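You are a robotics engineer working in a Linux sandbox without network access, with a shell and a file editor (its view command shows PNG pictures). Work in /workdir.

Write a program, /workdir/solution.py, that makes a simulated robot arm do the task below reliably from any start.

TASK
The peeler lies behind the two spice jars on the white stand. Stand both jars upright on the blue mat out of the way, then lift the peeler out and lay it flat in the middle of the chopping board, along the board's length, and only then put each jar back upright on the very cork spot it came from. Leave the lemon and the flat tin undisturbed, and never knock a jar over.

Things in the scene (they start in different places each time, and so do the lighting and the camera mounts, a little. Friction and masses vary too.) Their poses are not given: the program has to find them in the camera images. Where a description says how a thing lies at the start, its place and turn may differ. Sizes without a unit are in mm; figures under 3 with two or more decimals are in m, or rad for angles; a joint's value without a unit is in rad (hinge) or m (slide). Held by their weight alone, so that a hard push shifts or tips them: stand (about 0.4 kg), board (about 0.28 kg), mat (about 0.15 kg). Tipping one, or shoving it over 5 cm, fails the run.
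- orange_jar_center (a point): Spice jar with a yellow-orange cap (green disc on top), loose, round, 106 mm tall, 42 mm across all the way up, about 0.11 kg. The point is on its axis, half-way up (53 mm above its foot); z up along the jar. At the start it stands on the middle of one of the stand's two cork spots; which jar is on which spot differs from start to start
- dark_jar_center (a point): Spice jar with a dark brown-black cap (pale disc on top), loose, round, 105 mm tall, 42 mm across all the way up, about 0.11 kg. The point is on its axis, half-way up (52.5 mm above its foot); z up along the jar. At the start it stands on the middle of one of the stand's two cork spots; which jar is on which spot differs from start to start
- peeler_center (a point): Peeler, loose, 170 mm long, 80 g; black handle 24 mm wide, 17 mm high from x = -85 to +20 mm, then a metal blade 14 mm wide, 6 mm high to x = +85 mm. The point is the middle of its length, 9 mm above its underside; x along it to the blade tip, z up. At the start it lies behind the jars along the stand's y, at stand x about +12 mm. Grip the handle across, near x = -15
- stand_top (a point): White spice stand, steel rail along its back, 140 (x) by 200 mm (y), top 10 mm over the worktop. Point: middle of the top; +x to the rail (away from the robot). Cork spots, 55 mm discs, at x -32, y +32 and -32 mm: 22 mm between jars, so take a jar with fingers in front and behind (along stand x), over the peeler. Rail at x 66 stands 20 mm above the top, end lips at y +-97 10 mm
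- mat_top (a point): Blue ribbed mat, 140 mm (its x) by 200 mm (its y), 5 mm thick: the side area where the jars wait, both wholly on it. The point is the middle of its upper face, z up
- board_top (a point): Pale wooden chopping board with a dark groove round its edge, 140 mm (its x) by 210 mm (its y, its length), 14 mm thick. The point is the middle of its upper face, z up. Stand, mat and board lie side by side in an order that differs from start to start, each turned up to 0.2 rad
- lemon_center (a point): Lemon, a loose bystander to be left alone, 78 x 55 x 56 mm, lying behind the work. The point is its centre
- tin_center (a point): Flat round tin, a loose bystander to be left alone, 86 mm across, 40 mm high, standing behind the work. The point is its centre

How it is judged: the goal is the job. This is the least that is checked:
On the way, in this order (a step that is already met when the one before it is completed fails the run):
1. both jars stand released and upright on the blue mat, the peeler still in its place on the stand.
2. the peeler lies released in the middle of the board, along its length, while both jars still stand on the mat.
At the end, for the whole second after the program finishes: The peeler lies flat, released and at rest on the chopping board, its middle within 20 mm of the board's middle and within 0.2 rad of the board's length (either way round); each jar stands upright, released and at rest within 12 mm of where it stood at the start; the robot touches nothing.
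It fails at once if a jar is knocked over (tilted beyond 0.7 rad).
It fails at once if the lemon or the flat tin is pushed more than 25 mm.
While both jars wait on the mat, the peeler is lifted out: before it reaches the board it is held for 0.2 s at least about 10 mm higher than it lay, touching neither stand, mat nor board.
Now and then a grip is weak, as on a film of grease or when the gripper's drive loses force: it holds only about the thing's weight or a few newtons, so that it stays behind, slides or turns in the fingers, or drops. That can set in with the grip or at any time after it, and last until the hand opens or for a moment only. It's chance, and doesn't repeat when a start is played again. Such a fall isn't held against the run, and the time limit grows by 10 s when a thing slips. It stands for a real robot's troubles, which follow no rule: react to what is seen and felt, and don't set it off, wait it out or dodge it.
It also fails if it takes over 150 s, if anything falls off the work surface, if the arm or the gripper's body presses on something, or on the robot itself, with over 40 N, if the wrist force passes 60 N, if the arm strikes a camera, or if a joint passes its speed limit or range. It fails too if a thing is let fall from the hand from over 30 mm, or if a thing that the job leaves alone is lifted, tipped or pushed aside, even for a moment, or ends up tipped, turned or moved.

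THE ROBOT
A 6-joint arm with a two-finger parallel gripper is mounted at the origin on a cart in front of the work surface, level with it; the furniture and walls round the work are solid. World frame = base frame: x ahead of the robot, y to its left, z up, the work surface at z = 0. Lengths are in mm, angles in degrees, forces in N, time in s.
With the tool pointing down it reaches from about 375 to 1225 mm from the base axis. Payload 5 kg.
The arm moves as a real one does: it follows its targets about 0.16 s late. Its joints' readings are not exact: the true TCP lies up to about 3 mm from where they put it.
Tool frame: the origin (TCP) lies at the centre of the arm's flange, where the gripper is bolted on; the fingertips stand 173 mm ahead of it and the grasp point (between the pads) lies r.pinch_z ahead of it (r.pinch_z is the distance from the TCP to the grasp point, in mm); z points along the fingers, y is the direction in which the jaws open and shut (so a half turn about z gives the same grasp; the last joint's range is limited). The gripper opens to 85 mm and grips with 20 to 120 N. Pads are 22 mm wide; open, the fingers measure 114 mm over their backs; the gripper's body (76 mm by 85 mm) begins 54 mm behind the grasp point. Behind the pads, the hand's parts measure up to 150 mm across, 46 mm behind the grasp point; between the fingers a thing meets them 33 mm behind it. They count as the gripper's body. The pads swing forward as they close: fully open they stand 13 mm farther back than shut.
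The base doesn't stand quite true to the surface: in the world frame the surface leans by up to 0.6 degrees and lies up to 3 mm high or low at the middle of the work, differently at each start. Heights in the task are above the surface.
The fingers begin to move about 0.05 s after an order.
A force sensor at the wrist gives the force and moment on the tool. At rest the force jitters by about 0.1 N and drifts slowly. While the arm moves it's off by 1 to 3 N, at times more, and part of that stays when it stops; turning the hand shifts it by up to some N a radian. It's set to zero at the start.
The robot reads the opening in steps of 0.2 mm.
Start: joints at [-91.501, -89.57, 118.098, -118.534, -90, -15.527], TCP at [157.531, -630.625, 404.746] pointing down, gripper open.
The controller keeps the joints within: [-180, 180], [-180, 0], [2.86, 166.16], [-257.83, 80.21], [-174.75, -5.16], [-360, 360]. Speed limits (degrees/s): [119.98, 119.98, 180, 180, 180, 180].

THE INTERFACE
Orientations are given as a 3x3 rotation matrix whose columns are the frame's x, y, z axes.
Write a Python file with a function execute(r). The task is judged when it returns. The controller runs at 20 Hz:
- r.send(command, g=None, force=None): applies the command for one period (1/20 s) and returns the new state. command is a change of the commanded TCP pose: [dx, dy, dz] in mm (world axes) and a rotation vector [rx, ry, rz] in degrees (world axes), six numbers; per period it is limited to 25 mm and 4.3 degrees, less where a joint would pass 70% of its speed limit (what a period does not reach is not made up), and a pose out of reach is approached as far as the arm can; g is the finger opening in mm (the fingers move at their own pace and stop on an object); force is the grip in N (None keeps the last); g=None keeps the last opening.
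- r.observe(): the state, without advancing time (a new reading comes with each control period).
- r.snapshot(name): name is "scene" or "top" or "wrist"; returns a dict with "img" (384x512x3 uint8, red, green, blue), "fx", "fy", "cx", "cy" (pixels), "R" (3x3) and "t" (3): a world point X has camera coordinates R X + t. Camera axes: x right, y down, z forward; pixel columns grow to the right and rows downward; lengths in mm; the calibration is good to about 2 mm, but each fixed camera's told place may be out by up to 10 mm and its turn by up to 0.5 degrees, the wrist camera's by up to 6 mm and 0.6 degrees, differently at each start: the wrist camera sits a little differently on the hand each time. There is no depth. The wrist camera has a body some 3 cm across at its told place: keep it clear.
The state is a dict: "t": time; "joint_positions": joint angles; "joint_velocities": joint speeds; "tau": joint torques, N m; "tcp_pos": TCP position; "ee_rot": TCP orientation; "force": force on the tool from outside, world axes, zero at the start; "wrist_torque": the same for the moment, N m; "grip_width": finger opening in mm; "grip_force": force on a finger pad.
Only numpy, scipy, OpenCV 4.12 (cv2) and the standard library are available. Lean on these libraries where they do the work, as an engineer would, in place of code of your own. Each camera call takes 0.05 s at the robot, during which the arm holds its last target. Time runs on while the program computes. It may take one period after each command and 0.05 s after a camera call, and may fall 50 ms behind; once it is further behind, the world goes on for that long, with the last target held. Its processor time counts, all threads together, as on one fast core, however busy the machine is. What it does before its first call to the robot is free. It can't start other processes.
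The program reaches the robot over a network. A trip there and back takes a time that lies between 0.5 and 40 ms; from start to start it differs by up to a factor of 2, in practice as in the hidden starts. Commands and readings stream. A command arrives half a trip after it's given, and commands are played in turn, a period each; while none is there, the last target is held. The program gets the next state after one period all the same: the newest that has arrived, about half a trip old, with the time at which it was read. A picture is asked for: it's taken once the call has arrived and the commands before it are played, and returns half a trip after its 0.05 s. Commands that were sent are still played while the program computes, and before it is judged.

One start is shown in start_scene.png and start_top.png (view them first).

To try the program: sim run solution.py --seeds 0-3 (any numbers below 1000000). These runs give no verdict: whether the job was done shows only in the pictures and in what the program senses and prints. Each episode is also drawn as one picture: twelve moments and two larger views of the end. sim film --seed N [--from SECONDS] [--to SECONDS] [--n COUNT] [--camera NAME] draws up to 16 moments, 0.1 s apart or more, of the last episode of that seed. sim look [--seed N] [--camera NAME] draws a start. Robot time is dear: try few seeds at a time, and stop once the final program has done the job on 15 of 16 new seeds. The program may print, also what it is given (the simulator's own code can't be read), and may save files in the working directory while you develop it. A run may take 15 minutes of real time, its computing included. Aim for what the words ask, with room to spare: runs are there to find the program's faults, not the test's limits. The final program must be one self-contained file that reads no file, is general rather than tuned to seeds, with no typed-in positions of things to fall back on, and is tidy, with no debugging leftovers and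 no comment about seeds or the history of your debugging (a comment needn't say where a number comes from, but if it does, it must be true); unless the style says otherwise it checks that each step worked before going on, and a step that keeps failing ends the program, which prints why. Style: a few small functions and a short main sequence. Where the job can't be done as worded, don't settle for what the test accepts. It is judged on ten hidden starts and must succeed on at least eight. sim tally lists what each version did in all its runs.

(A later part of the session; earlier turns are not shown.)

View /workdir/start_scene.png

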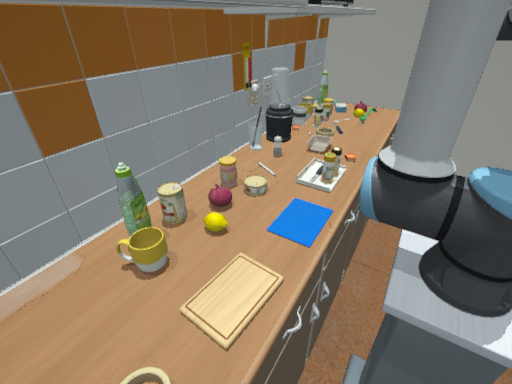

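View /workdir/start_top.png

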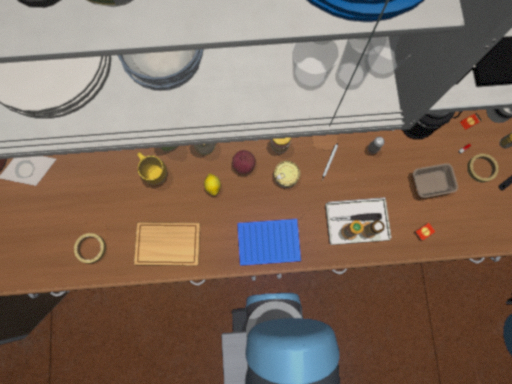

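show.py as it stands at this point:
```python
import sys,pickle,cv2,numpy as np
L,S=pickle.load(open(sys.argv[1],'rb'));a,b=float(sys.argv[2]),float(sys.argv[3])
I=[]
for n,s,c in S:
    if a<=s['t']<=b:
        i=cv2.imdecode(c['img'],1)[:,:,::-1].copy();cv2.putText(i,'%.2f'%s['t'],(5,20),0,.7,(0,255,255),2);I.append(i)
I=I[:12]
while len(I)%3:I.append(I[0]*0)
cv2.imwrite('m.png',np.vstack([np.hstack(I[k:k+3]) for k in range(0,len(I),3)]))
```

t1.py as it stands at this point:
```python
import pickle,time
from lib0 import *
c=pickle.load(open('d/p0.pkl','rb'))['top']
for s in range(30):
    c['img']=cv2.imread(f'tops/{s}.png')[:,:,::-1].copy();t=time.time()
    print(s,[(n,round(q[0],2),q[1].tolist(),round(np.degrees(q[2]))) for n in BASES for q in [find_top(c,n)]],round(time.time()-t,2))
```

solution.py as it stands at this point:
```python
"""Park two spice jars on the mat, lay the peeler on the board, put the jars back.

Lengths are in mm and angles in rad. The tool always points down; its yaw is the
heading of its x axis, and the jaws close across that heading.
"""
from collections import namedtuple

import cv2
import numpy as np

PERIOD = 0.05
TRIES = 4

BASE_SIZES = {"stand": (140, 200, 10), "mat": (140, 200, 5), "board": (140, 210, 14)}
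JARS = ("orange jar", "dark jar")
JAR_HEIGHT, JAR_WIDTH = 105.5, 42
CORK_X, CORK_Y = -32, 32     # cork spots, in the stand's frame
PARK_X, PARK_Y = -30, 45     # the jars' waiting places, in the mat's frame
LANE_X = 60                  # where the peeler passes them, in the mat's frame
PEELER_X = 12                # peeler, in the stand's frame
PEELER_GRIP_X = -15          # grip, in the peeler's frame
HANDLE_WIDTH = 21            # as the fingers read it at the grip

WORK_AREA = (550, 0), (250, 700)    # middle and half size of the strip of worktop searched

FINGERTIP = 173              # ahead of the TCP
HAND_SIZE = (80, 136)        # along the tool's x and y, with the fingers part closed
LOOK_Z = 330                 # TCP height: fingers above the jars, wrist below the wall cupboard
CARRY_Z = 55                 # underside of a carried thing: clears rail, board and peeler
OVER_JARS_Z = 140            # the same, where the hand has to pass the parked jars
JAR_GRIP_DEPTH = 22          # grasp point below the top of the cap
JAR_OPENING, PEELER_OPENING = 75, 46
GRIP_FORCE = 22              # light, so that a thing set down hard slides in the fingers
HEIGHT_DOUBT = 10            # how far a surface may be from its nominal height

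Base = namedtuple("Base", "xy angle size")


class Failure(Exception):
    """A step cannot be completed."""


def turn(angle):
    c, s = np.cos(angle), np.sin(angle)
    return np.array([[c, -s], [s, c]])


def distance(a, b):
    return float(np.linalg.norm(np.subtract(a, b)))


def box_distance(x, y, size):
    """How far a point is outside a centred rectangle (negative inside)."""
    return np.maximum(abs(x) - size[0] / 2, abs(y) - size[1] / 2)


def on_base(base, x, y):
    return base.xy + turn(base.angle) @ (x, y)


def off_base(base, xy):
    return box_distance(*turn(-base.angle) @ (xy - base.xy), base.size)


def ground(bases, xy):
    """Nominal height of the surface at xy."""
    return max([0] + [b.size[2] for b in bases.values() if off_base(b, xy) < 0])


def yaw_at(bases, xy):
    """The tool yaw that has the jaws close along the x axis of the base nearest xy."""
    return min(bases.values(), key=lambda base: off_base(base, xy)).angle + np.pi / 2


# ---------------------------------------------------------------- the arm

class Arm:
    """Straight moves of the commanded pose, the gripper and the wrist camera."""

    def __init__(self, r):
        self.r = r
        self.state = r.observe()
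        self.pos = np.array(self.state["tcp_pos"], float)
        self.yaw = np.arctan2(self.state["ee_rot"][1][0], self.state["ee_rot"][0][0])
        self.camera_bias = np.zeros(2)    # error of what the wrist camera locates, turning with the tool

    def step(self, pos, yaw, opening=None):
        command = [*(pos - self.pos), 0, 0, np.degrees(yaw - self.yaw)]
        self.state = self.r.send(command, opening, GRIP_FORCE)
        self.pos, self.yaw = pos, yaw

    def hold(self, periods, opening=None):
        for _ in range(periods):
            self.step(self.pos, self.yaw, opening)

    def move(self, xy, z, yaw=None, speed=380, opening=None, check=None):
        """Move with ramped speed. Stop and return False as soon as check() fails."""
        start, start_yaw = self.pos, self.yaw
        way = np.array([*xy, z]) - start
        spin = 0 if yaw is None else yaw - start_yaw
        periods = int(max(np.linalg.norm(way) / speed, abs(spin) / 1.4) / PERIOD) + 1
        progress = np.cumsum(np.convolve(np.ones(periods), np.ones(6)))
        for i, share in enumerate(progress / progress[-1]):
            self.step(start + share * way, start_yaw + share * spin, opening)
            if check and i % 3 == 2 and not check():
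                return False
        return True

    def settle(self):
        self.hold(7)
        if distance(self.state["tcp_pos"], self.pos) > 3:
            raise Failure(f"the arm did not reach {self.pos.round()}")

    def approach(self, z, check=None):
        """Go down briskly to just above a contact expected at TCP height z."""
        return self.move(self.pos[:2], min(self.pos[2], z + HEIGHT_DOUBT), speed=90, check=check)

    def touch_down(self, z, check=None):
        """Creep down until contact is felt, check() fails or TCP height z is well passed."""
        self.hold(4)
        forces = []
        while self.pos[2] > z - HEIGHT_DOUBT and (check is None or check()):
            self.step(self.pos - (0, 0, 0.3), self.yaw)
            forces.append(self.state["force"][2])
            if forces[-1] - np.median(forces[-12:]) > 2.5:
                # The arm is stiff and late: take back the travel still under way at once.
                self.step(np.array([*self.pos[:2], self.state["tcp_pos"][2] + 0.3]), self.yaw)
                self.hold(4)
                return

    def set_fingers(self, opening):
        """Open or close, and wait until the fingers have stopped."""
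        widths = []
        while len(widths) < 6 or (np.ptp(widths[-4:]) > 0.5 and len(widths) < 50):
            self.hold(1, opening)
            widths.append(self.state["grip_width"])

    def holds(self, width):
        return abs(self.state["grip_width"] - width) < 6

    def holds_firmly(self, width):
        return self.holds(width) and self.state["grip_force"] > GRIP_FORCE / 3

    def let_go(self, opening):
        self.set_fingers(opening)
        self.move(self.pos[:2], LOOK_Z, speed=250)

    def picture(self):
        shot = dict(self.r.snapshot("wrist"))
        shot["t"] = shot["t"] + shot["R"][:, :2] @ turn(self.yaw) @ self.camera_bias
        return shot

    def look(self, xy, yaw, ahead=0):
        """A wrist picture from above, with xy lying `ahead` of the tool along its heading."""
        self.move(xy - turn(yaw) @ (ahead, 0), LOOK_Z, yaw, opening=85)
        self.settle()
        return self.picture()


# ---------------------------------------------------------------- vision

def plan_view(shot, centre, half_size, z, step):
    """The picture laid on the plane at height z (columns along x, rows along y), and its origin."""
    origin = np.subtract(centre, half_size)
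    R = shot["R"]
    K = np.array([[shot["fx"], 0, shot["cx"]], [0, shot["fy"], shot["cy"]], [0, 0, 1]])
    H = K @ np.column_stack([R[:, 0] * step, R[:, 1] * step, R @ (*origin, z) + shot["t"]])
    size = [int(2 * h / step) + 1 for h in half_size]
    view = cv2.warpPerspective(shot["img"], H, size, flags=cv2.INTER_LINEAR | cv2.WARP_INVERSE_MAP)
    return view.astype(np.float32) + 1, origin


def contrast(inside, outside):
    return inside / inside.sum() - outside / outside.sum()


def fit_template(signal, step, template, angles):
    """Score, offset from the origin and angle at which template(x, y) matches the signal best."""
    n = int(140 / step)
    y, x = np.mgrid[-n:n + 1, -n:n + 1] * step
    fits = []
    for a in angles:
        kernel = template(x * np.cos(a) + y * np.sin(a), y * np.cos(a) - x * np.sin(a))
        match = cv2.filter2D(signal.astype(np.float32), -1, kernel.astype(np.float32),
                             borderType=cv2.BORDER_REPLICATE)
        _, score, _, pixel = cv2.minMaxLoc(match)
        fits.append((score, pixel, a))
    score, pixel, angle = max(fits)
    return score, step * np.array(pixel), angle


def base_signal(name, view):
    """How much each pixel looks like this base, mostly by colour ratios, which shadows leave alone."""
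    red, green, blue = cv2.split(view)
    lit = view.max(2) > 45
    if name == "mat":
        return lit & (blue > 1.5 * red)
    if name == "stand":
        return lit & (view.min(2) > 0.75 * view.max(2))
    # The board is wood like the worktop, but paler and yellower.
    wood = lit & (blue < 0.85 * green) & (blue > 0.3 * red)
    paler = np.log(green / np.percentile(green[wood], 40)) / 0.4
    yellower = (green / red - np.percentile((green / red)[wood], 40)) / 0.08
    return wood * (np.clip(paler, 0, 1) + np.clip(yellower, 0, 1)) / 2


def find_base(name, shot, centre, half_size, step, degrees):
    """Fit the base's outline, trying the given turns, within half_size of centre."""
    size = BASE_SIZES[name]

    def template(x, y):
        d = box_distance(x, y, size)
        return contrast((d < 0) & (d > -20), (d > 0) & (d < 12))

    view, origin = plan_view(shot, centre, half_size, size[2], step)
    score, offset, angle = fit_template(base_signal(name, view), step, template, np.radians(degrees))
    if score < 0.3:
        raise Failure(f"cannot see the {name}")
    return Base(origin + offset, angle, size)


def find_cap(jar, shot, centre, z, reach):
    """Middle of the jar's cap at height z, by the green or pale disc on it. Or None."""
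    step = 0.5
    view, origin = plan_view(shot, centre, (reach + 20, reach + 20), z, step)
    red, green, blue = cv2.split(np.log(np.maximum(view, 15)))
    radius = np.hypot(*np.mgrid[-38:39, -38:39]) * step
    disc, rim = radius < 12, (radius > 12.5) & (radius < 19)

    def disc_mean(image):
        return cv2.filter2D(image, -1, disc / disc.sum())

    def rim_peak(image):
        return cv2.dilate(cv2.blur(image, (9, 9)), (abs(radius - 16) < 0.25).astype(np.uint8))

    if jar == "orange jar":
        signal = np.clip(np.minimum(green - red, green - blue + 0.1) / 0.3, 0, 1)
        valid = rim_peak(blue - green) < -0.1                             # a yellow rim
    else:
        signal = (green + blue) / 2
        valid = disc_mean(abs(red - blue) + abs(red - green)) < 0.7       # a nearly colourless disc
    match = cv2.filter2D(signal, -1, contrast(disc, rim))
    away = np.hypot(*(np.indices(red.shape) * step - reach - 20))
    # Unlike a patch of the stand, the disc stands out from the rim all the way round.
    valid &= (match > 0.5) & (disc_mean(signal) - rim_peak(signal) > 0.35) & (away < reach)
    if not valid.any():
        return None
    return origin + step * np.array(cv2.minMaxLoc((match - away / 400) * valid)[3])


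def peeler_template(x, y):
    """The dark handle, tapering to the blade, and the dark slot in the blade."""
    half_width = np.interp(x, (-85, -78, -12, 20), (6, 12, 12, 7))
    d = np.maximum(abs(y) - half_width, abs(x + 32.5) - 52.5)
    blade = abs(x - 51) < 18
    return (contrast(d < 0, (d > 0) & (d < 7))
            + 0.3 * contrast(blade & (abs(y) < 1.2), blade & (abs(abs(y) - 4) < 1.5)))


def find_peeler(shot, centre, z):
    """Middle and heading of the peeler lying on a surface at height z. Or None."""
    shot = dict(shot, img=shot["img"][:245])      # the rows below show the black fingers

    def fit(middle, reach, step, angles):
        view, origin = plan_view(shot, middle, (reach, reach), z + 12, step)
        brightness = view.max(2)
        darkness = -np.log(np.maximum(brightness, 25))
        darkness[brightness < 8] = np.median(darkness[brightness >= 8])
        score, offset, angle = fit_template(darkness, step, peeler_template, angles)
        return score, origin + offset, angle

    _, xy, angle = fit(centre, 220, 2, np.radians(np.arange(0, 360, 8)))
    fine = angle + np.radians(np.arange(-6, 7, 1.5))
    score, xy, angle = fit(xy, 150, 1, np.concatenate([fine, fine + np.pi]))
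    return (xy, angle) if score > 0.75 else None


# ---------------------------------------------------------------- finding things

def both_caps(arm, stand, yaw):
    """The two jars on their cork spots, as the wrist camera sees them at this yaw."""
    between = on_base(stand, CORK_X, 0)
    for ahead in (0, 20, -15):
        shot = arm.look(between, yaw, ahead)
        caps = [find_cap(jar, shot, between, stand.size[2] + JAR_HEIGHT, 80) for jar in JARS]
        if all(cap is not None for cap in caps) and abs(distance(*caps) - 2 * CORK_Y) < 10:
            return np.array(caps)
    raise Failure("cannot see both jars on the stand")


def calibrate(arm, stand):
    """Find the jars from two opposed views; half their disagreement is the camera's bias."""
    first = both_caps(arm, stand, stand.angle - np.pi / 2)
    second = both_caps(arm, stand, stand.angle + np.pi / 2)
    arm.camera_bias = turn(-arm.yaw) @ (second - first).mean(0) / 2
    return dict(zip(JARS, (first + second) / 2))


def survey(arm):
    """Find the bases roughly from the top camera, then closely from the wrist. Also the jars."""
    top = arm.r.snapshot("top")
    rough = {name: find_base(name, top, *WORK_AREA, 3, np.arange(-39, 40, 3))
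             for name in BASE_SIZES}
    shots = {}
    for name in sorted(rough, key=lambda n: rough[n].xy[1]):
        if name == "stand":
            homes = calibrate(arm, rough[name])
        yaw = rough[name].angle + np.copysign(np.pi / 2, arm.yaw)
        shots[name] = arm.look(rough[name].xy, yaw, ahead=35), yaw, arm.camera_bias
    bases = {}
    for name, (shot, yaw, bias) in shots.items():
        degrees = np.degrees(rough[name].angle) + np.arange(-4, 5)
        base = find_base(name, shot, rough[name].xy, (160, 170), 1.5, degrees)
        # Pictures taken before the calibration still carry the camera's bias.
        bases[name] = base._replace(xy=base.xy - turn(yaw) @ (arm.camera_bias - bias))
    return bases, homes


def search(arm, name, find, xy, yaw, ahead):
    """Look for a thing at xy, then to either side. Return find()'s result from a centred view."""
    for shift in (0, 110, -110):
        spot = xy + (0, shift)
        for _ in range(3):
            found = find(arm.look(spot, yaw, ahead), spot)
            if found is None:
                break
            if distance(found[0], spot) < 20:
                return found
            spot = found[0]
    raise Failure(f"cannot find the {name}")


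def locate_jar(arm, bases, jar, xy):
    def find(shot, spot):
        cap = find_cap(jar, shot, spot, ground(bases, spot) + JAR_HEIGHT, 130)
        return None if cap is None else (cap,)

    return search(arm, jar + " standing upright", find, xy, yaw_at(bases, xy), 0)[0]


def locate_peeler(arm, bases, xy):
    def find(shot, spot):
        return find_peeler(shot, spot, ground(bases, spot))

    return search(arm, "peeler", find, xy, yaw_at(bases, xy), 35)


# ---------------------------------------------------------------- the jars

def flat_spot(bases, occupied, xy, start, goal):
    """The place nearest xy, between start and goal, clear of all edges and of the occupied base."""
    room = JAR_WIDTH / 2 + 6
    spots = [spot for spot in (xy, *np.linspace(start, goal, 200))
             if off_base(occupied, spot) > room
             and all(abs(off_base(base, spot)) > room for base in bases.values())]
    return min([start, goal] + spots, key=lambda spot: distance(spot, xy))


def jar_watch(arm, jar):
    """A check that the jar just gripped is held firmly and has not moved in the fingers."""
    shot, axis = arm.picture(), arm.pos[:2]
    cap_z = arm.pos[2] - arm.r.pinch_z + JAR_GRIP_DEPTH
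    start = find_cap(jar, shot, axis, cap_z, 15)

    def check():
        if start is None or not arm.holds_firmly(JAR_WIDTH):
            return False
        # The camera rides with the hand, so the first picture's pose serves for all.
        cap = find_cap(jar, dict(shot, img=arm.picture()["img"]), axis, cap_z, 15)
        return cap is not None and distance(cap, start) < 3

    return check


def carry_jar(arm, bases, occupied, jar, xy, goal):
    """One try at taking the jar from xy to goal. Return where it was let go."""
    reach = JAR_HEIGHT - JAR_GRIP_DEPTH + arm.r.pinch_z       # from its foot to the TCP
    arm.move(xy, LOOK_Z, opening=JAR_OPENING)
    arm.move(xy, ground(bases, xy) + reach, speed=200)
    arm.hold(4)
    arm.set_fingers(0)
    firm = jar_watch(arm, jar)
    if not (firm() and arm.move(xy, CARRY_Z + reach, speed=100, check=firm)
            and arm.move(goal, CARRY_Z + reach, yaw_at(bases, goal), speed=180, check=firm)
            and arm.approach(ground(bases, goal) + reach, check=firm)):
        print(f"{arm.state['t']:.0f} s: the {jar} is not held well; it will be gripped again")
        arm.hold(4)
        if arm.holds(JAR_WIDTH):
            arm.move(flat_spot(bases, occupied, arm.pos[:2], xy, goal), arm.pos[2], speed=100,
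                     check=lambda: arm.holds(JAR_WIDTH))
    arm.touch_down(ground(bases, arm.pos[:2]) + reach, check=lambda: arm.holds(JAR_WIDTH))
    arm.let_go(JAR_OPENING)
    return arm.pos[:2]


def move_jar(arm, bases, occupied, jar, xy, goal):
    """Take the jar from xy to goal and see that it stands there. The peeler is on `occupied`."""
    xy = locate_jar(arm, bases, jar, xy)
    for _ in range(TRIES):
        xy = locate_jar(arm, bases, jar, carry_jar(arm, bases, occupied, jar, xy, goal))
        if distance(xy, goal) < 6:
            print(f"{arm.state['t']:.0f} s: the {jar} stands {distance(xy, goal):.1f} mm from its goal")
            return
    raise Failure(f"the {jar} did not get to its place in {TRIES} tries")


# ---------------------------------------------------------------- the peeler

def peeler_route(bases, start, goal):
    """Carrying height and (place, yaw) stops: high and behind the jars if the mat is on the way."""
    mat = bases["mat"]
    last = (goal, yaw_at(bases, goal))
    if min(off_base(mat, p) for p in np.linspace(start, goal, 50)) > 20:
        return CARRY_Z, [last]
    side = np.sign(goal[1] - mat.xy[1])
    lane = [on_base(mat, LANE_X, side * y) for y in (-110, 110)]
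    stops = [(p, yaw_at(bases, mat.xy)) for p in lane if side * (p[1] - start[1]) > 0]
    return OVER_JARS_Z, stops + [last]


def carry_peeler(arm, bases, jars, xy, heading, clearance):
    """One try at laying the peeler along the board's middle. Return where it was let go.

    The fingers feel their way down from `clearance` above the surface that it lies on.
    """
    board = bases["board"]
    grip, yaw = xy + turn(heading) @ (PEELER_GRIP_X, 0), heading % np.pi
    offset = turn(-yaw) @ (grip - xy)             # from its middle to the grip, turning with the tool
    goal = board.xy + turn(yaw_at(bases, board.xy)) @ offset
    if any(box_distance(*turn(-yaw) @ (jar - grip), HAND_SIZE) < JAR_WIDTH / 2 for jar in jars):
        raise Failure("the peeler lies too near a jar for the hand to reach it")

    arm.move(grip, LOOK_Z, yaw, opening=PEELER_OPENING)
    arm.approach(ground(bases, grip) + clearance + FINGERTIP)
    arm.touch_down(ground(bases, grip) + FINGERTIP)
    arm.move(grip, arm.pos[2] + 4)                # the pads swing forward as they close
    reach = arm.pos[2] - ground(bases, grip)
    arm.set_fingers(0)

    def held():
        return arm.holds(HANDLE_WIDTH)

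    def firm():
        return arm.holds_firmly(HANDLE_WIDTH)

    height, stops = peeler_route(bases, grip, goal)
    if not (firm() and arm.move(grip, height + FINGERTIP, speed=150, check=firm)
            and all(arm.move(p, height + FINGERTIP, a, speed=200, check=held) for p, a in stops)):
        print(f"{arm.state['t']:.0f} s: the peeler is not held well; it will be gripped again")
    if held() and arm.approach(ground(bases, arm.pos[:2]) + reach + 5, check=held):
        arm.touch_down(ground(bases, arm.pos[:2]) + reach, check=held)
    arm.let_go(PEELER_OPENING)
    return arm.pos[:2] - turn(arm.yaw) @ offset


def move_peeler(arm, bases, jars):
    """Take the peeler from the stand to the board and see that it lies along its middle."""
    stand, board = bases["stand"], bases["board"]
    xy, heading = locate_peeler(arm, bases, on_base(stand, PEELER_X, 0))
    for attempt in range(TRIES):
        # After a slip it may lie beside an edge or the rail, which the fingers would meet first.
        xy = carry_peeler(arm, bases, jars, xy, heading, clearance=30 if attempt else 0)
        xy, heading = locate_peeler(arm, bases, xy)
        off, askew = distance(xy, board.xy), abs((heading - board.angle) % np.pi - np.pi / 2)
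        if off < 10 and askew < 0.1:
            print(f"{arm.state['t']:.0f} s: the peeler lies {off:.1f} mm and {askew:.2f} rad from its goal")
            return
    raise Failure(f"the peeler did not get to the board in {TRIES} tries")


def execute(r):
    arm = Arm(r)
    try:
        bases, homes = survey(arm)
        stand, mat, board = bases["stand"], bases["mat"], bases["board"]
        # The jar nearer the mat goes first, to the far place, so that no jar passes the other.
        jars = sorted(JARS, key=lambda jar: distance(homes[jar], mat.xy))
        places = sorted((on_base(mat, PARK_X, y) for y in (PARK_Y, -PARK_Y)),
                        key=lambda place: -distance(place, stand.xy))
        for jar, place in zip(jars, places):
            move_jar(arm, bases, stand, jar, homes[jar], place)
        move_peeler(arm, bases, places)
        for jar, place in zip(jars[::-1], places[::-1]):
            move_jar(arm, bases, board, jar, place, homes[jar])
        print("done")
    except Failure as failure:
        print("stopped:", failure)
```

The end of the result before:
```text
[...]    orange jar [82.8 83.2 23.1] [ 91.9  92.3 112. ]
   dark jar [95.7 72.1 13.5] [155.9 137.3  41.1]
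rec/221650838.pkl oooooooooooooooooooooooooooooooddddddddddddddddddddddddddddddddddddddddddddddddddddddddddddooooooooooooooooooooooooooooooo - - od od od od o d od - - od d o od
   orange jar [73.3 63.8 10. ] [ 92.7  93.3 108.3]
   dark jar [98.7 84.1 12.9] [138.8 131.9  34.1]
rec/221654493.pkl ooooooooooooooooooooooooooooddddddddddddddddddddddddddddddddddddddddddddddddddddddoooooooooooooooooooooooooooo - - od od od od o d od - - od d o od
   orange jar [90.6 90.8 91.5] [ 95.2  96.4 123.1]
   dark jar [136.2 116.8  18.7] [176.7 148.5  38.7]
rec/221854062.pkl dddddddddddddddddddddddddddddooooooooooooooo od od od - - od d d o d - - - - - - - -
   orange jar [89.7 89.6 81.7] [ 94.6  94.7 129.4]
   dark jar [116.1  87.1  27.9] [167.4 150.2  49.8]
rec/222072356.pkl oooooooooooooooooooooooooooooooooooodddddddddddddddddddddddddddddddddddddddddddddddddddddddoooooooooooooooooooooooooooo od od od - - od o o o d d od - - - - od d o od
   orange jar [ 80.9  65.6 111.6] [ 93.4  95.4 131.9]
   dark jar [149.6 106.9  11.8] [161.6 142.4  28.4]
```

```bash
cd /workdir; cat > t7.py <<'E'
import pickle,glob,re,numpy as np,cv2
t=open('soltest.py').read().replace("valid = rim_peak(blue - green) < -0.1","valid = np.ones(red.shape,bool)").replace("find_cap.last=(","find_cap.last=(cv2.filter2D(red-blue,-1,rim/rim.sum())[p],cv2.filter2D(green-blue,-1,rim/rim.sum())[p],")
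exec(t);np.set_printoptions(precision=2,suppress=True);out=[]
for f in glob.glob('rec/*.pkl'):
  L,S=pickle.load(open(f,'rb'))
  for n,s,c in S[1:]:
    if abs(s['grip_width']-41)<3: continue
    if c['img'].ndim<3: c['img']=cv2.imdecode(c['img'],1)
    p=s['tcp_pos'];q=find_cap(JARS[0],c,p[:2],113,130)
    if q is not None and find_cap.last[-1]<.5: print(f,s['t'],np.array(find_cap.last));out.append(c['img'][:,:,::-1])
out=out[:12]
while len(out)%4: out.append(out[0]*0)
cv2.imwrite('m.png',cv2.resize(np.vstack([np.hstack(out[k:k+4]) for k in range(0,len(out),4)]),None,fx=.75,fy=.75))
E
python3 t7.py
```

View /workdir/m.png

```text
rec/221854062.pkl 43.55 [ 0.43  0.32  0.63  0.36 -0.01]
rec/221854062.pkl 48.1917 [ 0.43  0.32  0.65  0.35 -0.01]
rec/221854062.pkl 52.8333 [ 0.43  0.32  0.65  0.37 -0.  ]
rec/221854062.pkl 57.4833 [ 0.44  0.31  0.68  0.35 -0.01]
rec/221650838.pkl 40.7167 [1.04 0.9  0.81 0.81 0.07]
rec/221650838.pkl 56.6417 [1.03 0.88 0.8  0.8  0.08]
rec/221628363.pkl 6.8917 [1.15 0.86 0.83 0.83 0.48]
rec/221628363.pkl 24.425 [0.85 0.66 0.88 0.88 0.24]
rec/221628363.pkl 39.1 [0.9  0.72 0.87 0.88 0.49]
rec/221628363.pkl 56.4917 [0.89 0.72 0.87 0.88 0.48]
rec/221628363.pkl 71.0667 [0.83 0.64 0.88 0.88 0.23]
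rec/221402001.pkl 24.1833 [0.87 0.66 0.8  0.81 0.22]
rec/221402001.pkl 42.0417 [0.88 0.7  0.84 0.85 0.47]
```

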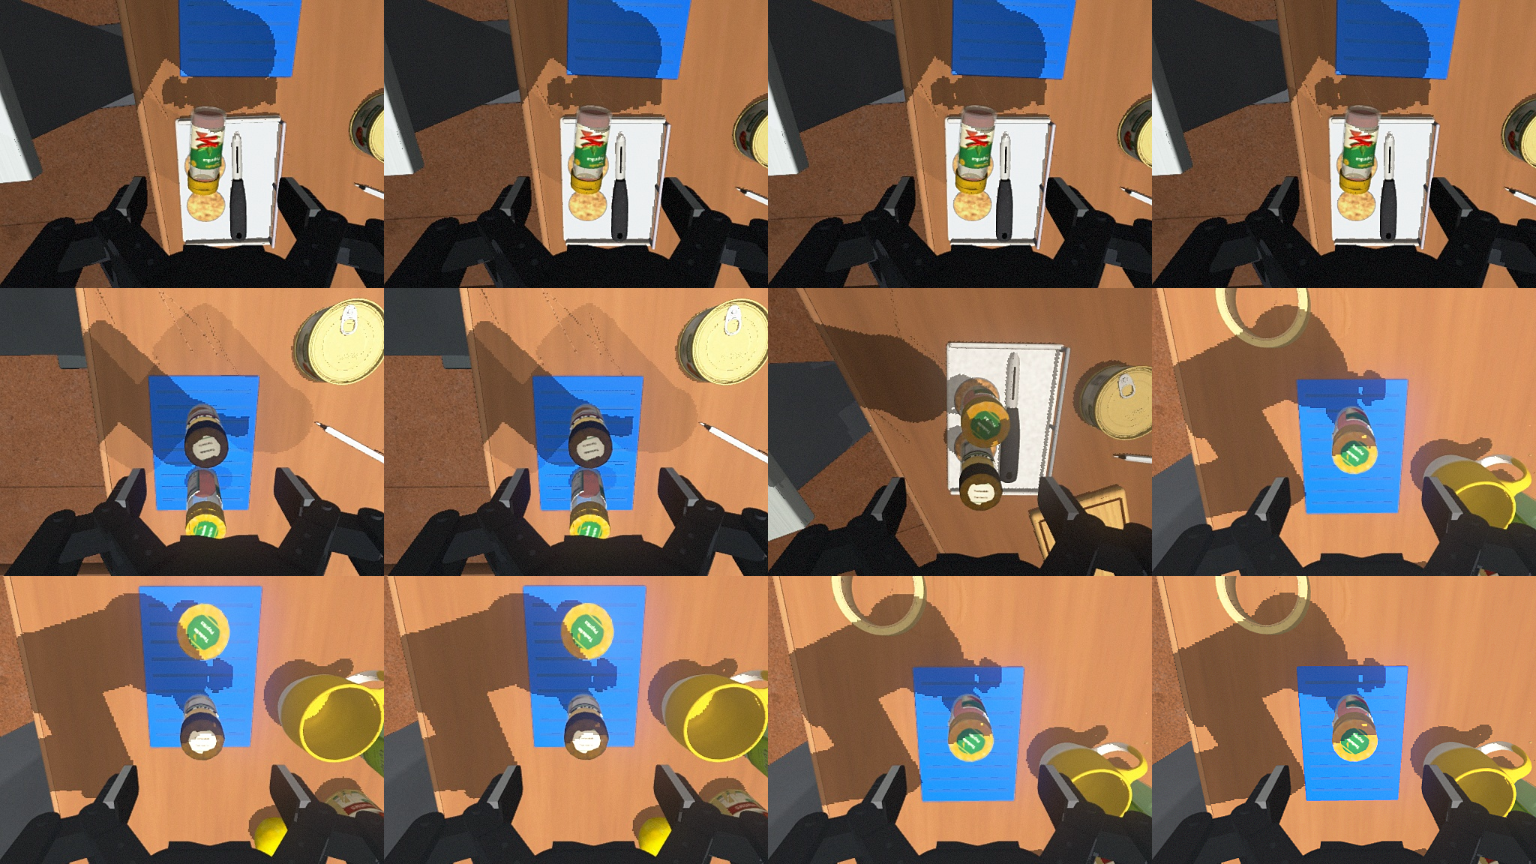

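```bash
cd /workdir; python3 - <<'E'
s=open('solution.py').read()
a=s.index("    def rim_peak");b=s.index("    if not valid.any")
s=s[:a]+'''    away = np.hypot(*(np.indices(red.shape) * step - reach - 20))
    valid = away < reach
    if jar == "orange jar":
        signal = np.clip(np.minimum(green - red, green - blue + 0.1) / 0.3, 0, 1)
    else:
        signal = (green + blue) / 2
        valid &= disc_mean(abs(red - blue) + abs(red - green)) < 0.7      # nearly colourless
    match = cv2.filter2D(signal, -1, contrast(disc, rim))
    # Unlike a label or a patch of the stand, the disc stands out from the rim all the way round.
    rim_peak = cv2.dilate(cv2.blur(signal, (9, 9)), (abs(radius - 16) < 0.25).astype(np.uint8))
    valid &= (match > 0.5) & (disc_mean(signal) - rim_peak > 0.45)
'''+s[b:]
open('solution.py','w').write(s)
E
sim run solution.py --seeds 100-107
```

```text
seed 100: ran (89.48 s, 0.86 s of it while the program computed)
  peaks (forces smoothed over 0.04 s; joint_speed as a share of its limit): {'wrist_N': 17.08, 'joint_speed': 0.44}
  printed:
    24 s: the orange jar stands 0.5 mm from its goal
    39 s: the dark jar stands 0.7 mm from its goal
    59 s: the peeler lies 1.0 mm and 0.01 rad from its goal
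    73 s: the dark jar stands 0.0 mm from its goal
    88 s: the orange jar stands 0.5 mm from its goal
    done
seed 101: ran (93.47 s, 0.91 s of it while the program computed)
  peaks (forces smoothed over 0.04 s; joint_speed as a share of its limit): {'wrist_N': 18.24, 'joint_speed': 0.44}
  printed:
    26 s: the dark jar stands 0.5 mm from its goal
    43 s: the orange jar stands 1.1 mm from its goal
    60 s: the peeler lies 0.0 mm and 0.00 rad from its goal
    75 s: the orange jar stands 1.6 mm from its goal
    92 s: the dark jar stands 1.0 mm from its goal
    done
seed 102: ran (79.62 s, 0.95 s of it while the program computed)
  peaks (forces smoothed over 0.04 s; joint_speed as a share of its limit): {'wrist_N': 23.63, 'joint_speed': 0.44}
  printed:
    22 s: the dark jar stands 1.0 mm from its goal
    34 s: the orange jar stands 1.0 mm from its goal
    50 s: the peeler lies 3.0 mm and 0.01 rad from its goal
    65 s: the orange jar stands 1.0 mm from its goal
    78 s: the dark jar stands 1.0 mm from its goal
    done
seed 103: ran (81.97 s, 0.9 s of it while the program computed)
  peaks (forces smoothed over 0.04 s; joint_speed as a share of its limit): {'wrist_N': 12.39, 'joint_speed': 0.44}
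  printed:
    23 s: the dark jar stands 0.7 mm from its goal
    36 s: the orange jar stands 0.5 mm from its goal
    55 s: the peeler lies 2.0 mm and 0.01 rad from its goal
    67 s: the orange jar stands 0.0 mm from its goal
    81 s: the dark jar stands 0.7 mm from its goal
    done
seed 104: ran (8.47 s, 0.37 s of it while the program computed)
  peaks (forces smoothed over 0.04 s; joint_speed as a share of its limit): {'wrist_N': 1.78, 'joint_speed': 0.37}
  printed:
    stopped: cannot see both jars on the stand
seed 105: ran (82.12 s, 0.9 s of it while the program computed)
  peaks (forces smoothed over 0.04 s; joint_speed as a share of its limit): {'wrist_N': 19.25, 'joint_speed': 0.44}
  printed:
    23 s: the dark jar stands 0.0 mm from its goal
    37 s: the orange jar stands 0.5 mm from its goal
    52 s: the peeler lies 2.2 mm and 0.01 rad from its goal
    66 s: the orange jar stands 0.0 mm from its goal
    81 s: the dark jar stands 0.0 mm from its goal
    done
seed 106: ran (83.55 s, 0.87 s of it while the program computed)
  peaks (forces smoothed over 0.04 s; joint_speed as a share of its limit): {'wrist_N': 17.61, 'joint_speed': 0.44}
  printed:
    23 s: the orange jar stands 1.5 mm from its goal
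    36 s: the dark jar stands 1.0 mm from its goal
    55 s: the peeler lies 2.2 mm and 0.02 rad from its goal
    68 s: the dark jar stands 1.6 mm from its goal
    82 s: the orange jar stands 1.6 mm from its goal
    done
seed 107: ran (90.23 s, 0.85 s of it while the program computed)
  peaks (forces smoothed over 0.04 s; joint_speed as a share of its limit): {'wrist_N': 17.54, 'joint_speed': 0.47}
  printed:
    25 s: the dark jar stands 1.0 mm from its goal
    42 s: the orange jar stands 0.5 mm from its goal
    57 s: the peeler lies 1.0 mm and 0.03 rad from its goal
    73 s: the orange jar stands 0.5 mm from its goal
    89 s: the dark jar stands 1.0 mm from its goal
    done
seed 100 drawn, picture: /workdir/pics/film_20_100.png
seed 101 drawn, picture: /workdir/pics/film_20_101.png
seed 102 drawn, picture: /workdir/pics/film_20_102.png
seed 103 drawn, picture: /workdir/pics/film_20_103.png
seed 104 drawn, picture: /workdir/pics/film_20_104.png
seed 105 drawn, picture: /workdir/pics/film_20_105.png
seed 106 drawn, picture: /workdir/pics/film_20_106.png
seed 107 drawn, picture: /workdir/pics/film_20_107.png
8 run
```

```bash
cd /workdir; cat solution.py wrap.txt > dev.py; sim run dev.py --seeds 104; f=$(ls -t rec/*|head -1); python3 show.py $f 0 20
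```

View /workdir/m.png

```text
seed 104: ran (8.74 s, 0.64 s of it while the program computed)
  peaks (forces smoothed over 0.04 s; joint_speed as a share of its limit): {'wrist_N': 1.78, 'joint_speed': 0.37}
  printed:
    stopped: cannot see both jars on the stand
    rec/222492895.pkl
seed 104 drawn, picture: /workdir/pics/film_21_104.png
1 run
```

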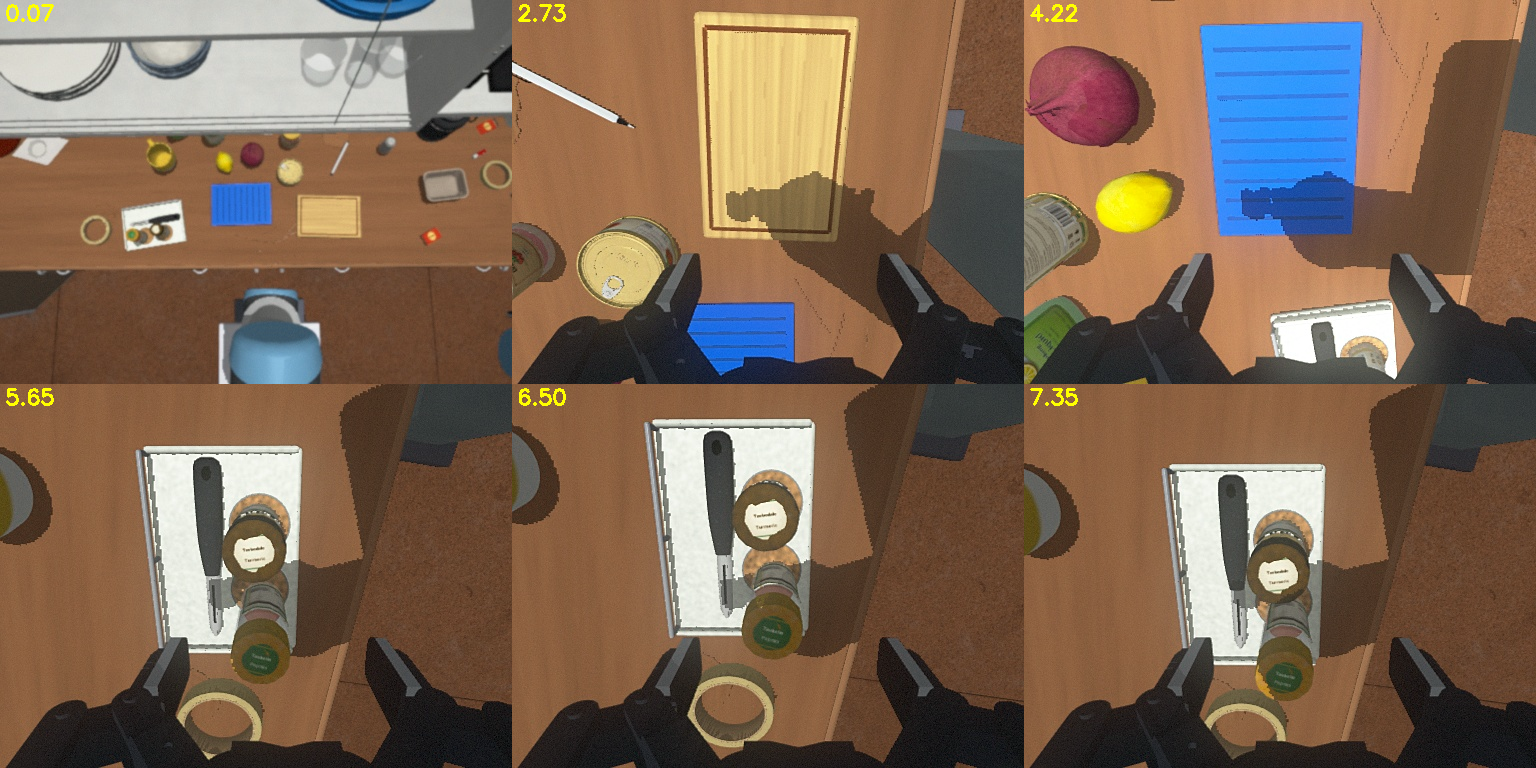

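```bash
cd /workdir; cat > t8.py <<'E'
import pickle,glob,sys,numpy as np,cv2
src=open('solution.py').read()
t=src.replace("(match > 0.5) & (disc_mean(signal) - rim_peak > 0.45)","(match > 0.2) & (disc_mean(signal) - rim_peak > 0.1)").replace("    return origin + step * np.array(cv2.minMaxLoc((match - away / 400) * valid)[3])","""    px=cv2.minMaxLoc((match - away / 400) * valid)[3];p=px[::-1]
    find_cap.last=(match[p],(disc_mean(signal) - rim_peak)[p],*[disc_mean(view[...,i])[p] for i in range(3)],*[cv2.filter2D(view[...,i],-1,rim/rim.sum())[p] for i in range(3)])
    return origin+step*np.array(px)""")
exec(t);np.set_printoptions(precision=2,suppress=True,linewidth=200)
for f in glob.glob('rec/*.pkl'):
  L,S=pickle.load(open(f,'rb'))
  for n,s,c in S[1:]:
    if abs(s['grip_width']-41)<3: continue
    if c['img'].ndim<3: c['img']=cv2.imdecode(c['img'],1)
    p=s['tcp_pos']
    for j in JARS:
      q=find_cap(j,c,p[:2],113,130)
      if q is not None and find_cap.last[1]<.8: print(j,f,round(s['t'],1),(q-p[:2]).round(),np.array(find_cap.last))
E
python3 t8.py | sort
```

```text
dark jar rec/221402001.pkl 24.2 [122.  -8.] [  0.46   0.17 220.   182.44 151.14 174.73 128.56  79.71]
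dark jar rec/221402001.pkl 42.0 [-4. -5.] [  0.97   0.73 235.64 229.81 218.03 125.13  95.91  72.34]
dark jar rec/221402001.pkl 44.3 [ -4. 107.] [  0.79   0.66 243.08 238.9  229.9  145.39 116.25  98.21]
dark jar rec/221402001.pkl 7.7 [-28.  -0.] [  1.15   0.77 133.46 123.34 101.32  70.66  51.4   23.73]
dark jar rec/221628363.pkl 24.4 [122.  -8.] [  0.47   0.2  219.6  182.49 151.36 175.91 128.93  79.85]
dark jar rec/221628363.pkl 39.1 [-4. -4.] [  0.96   0.72 231.2  226.   214.32 122.83  94.1   72.63]
dark jar rec/221628363.pkl 56.5 [-4. -4.] [  0.97   0.74 232.34 226.98 215.4  122.25  93.19  72.04]
dark jar rec/221628363.pkl 68.8 [-6. -4.] [  1.03   0.76 163.18 152.82 127.94  80.08  61.7   37.96]
dark jar rec/221628363.pkl 7.8 [-28.  -0.] [  1.16   0.78 133.57 123.23 101.33  70.53  51.24  23.76]
dark jar rec/221628363.pkl 71.1 [122.  -8.] [  0.46   0.17 218.66 181.86 150.69 174.79 128.25  79.27]
dark jar rec/221650838.pkl 43.0 [16. -3.] [  0.54   0.1  211.07 209.33 209.72 141.29 133.97 133.13]
dark jar rec/221654493.pkl 3.8 [ 27. 106.] [  1.26   0.18 228.48 231.26 227.29  87.44  87.06  83.56]
dark jar rec/221854062.pkl 45.7 [ 40. -20.] [ 0.45  0.16 51.96 51.28 51.9  17.82 19.11 21.42]
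dark jar rec/221854062.pkl 50.3 [ 40. -18.] [ 0.43  0.14 54.33 53.37 54.06 19.92 21.41 23.9 ]
dark jar rec/221854062.pkl 55.0 [ 78. -46.] [ 0.54  0.16 37.55 39.33 40.67 16.14 17.37 19.8 ]
dark jar rec/222072356.pkl 22.0 [ -19. -128.] [  1.07   0.28 183.05 172.29 163.28 105.55  81.57  62.78]
orange jar rec/221606412.pkl 9.3 [-28. -92.] [  0.67   0.11  52.25  78.99  48.46 113.37 107.01  92.84]
orange jar rec/221854062.pkl 41.7 [-13. -68.] [  0.73   0.19  91.21 150.08  73.44 176.42 153.87 119.45]
orange jar rec/221854062.pkl 42.7 [ -2. -13.] [  0.76   0.15  77.67 137.05  67.04 176.89 153.96 122.31]
orange jar rec/221854062.pkl 43.5 [1. 2.] [  0.76   0.18  76.04 137.83  67.57 180.02 158.49 128.57]
orange jar rec/221854062.pkl 48.2 [1. 2.] [  0.76   0.15  76.43 139.01  68.97 179.68 158.88 129.08]
orange jar rec/221854062.pkl 52.8 [2. 3.] [  0.76   0.13  76.32 139.24  68.86 179.49 158.5  128.77]
orange jar rec/221854062.pkl 57.5 [2. 2.] [  0.76   0.14  76.3  139.25  68.81 179.61 158.48 128.76]
```

```bash
cd /workdir; sed "s#rec/\*.pkl#rec/222492895.pkl#; s/if q is not None and find_cap.last\[1\]<.8: print(j,f,round(s\['t'\],1),(q-p\[:2\]).round(),/if 1: print(j,q,p,/" t8.py > t9.py; python3 t9.py
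```

```text
Traceback (most recent call last):
  File "/workdir/t9.py", line 15, in <module>
    if 1: print(j,q,p,np.array(find_cap.last))
                               ^^^^^^^^^^^^^
AttributeError: 'function' object has no attribute 'last'
```

```bash
cd /workdir; sed -i 's/^exec(t);/exec(t);find_cap.last=0;/' t9.py; python3 t9.py; python3 - <<'E'
import pickle,cv2
from solution import *
L,S=pickle.load(open('rec/222492895.pkl','rb'))
c=S[0][2];c['img']=cv2.imdecode(c['img'],1)
b=find_base('stand',c,*WORK_AREA,3,np.arange(-39,40,3));print(b,on_base(b,-32,0))
for n,s,c in S[3:]:
    c['img']=cv2.imdecode(c['img'],1);print([find_cap(j,c,on_base(b,-32,0),115.5,80) for j in JARS])
E
```

```text
orange jar None [ 479.89 -161.15  330.02] 0
dark jar None [ 479.89 -161.15  330.02] 0
orange jar None [521.97 126.81 330.  ] 0
dark jar None [521.97 126.81 330.  ] 0
orange jar [423.95 426.33] [421.45 377.83 330.  ] [ 0.85  0.86 55.   73.03 46.49 99.81 78.2  37.23]
dark jar [439.95 349.83] [421.45 377.83 330.  ] [  1.05   1.   219.5  214.42 189.   103.16  85.38  55.52]
orange jar [424.27 425.17] [418.27 397.67 330.  ] [ 0.84  0.85 54.39 72.61 46.39 99.4  77.91 37.79]
dark jar [440.27 348.67] [418.27 397.67 330.  ] [  1.02   0.97 222.9  217.91 193.4  107.15  88.83  58.72]
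orange jar [424.22 426.81] [423.72 363.31 330.01] [  0.82   0.83  56.59  73.9   46.5  111.96  86.38  38.45]
dark jar [439.72 350.31] [423.72 363.31 330.01] [  1.06   1.   218.65 213.38 187.56 100.05  83.06  55.05]
Base(xy=array([453, 383]), angle=np.float64(0.15707963267948966), size=(140, 200, 10)) [421.3939731  377.99409712]
[array([424.3939731 , 424.49409712]), array([439.8939731 , 348.99409712])]
[array([424.3939731 , 423.99409712]), array([440.3939731 , 348.49409712])]
[array([424.3939731 , 424.99409712]), array([439.8939731 , 349.49409712])]
```

```bash
cd /workdir; python3 - <<'E'
import pickle,cv2
from solution import *
L,S=pickle.load(open('rec/222492895.pkl','rb'));o=[]
c=S[4][2];c['img']=cv2.imdecode(c['img'],1)
for z in (10,115.5):
    v,org=plan_view(c,(450,385),(95,120),z,.3);v=np.clip(v*1.3,0,255).astype(np.uint8)[:,:,::-1].copy()
    for y in range(280,500,20): cv2.putText(v,'- %d'%y,(0,int((y-org[1])/.3)+5),0,.5,(0,255,255),1)
    o.append(v)
cv2.imwrite('m.png',np.hstack(o))
E
```

View /workdir/m.png

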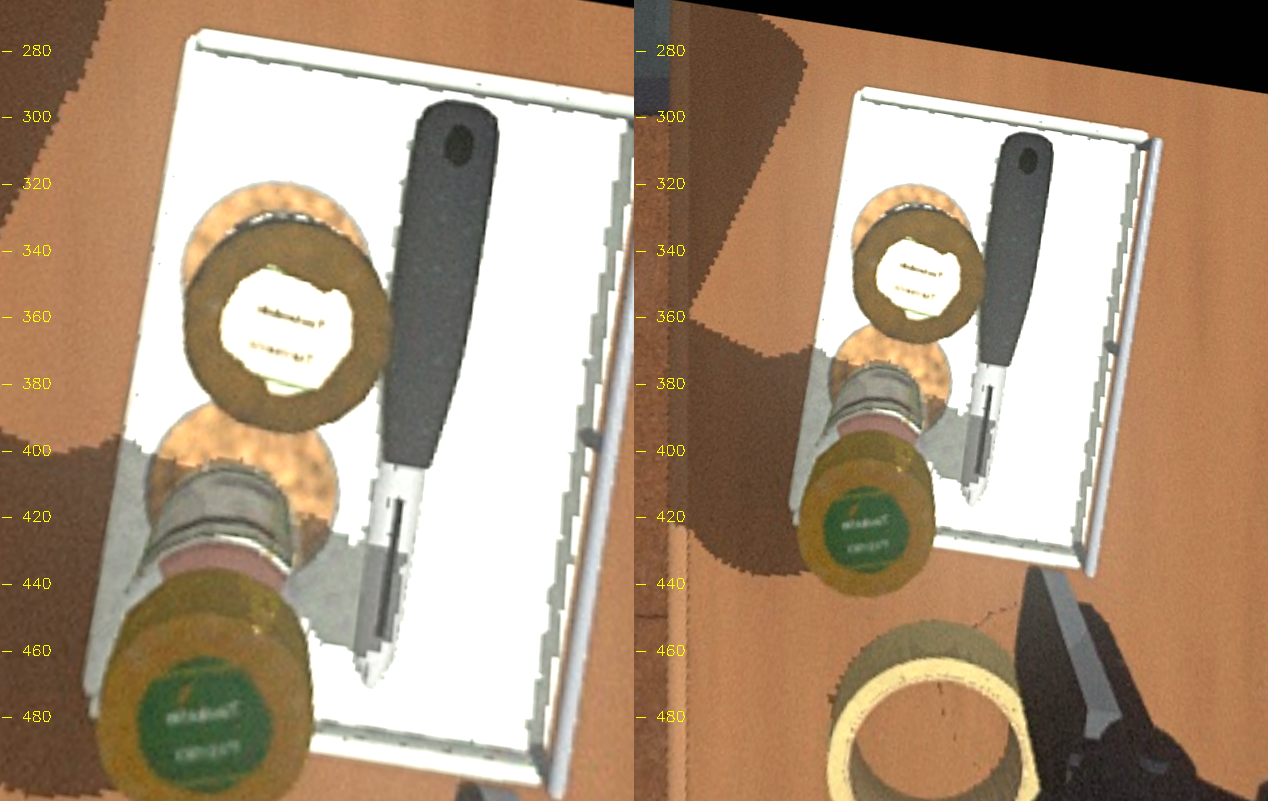

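```bash
cd /workdir; for s in $(seq 30 89); do f=$(sim look --seed $s --camera top | awk '{print $2}'); mv $f tops/$s.png; done; python3 - <<'E'
import pickle,cv2
from solution import *
c=pickle.load(open('d/p0.pkl','rb'))['top'];I=[];A=[]
for s in range(90):
    c['img']=cv2.imread(f'tops/{s}.png')[:,:,::-1].copy()
    B=[find_base(n,c,*WORK_AREA,3,np.arange(-45,46,3)) for n in BASE_SIZES];b=B[0]
    A.append([[*q.xy,np.degrees(q.angle)] for q in B])
    v,o=plan_view(c,b.xy,(140,140),15,1.25);v=np.clip(v,0,255).astype(np.uint8)
    v=cv2.warpAffine(v,cv2.getRotationMatrix2D((112,112),np.degrees(b.angle),1),(225,225))[17:208,48:176,::-1].copy()
    cv2.putText(v,str(s),(2,12),0,.4,(0,255,255));I.append(v)
cv2.imwrite('m.png',np.vstack([np.hstack(I[k:k+15]) for k in range(0,90,15)]))
A=np.array(A);print(A.min(0),A.max(0))
E
```

View /workdir/m.png

```text
[[ 426. -373.  -27.]
 [ 435. -385.  -18.]
 [ 396. -355.  -12.]] [[588. 416.  36.]
 [597. 416.  12.]
 [606. 407.  18.]]
```

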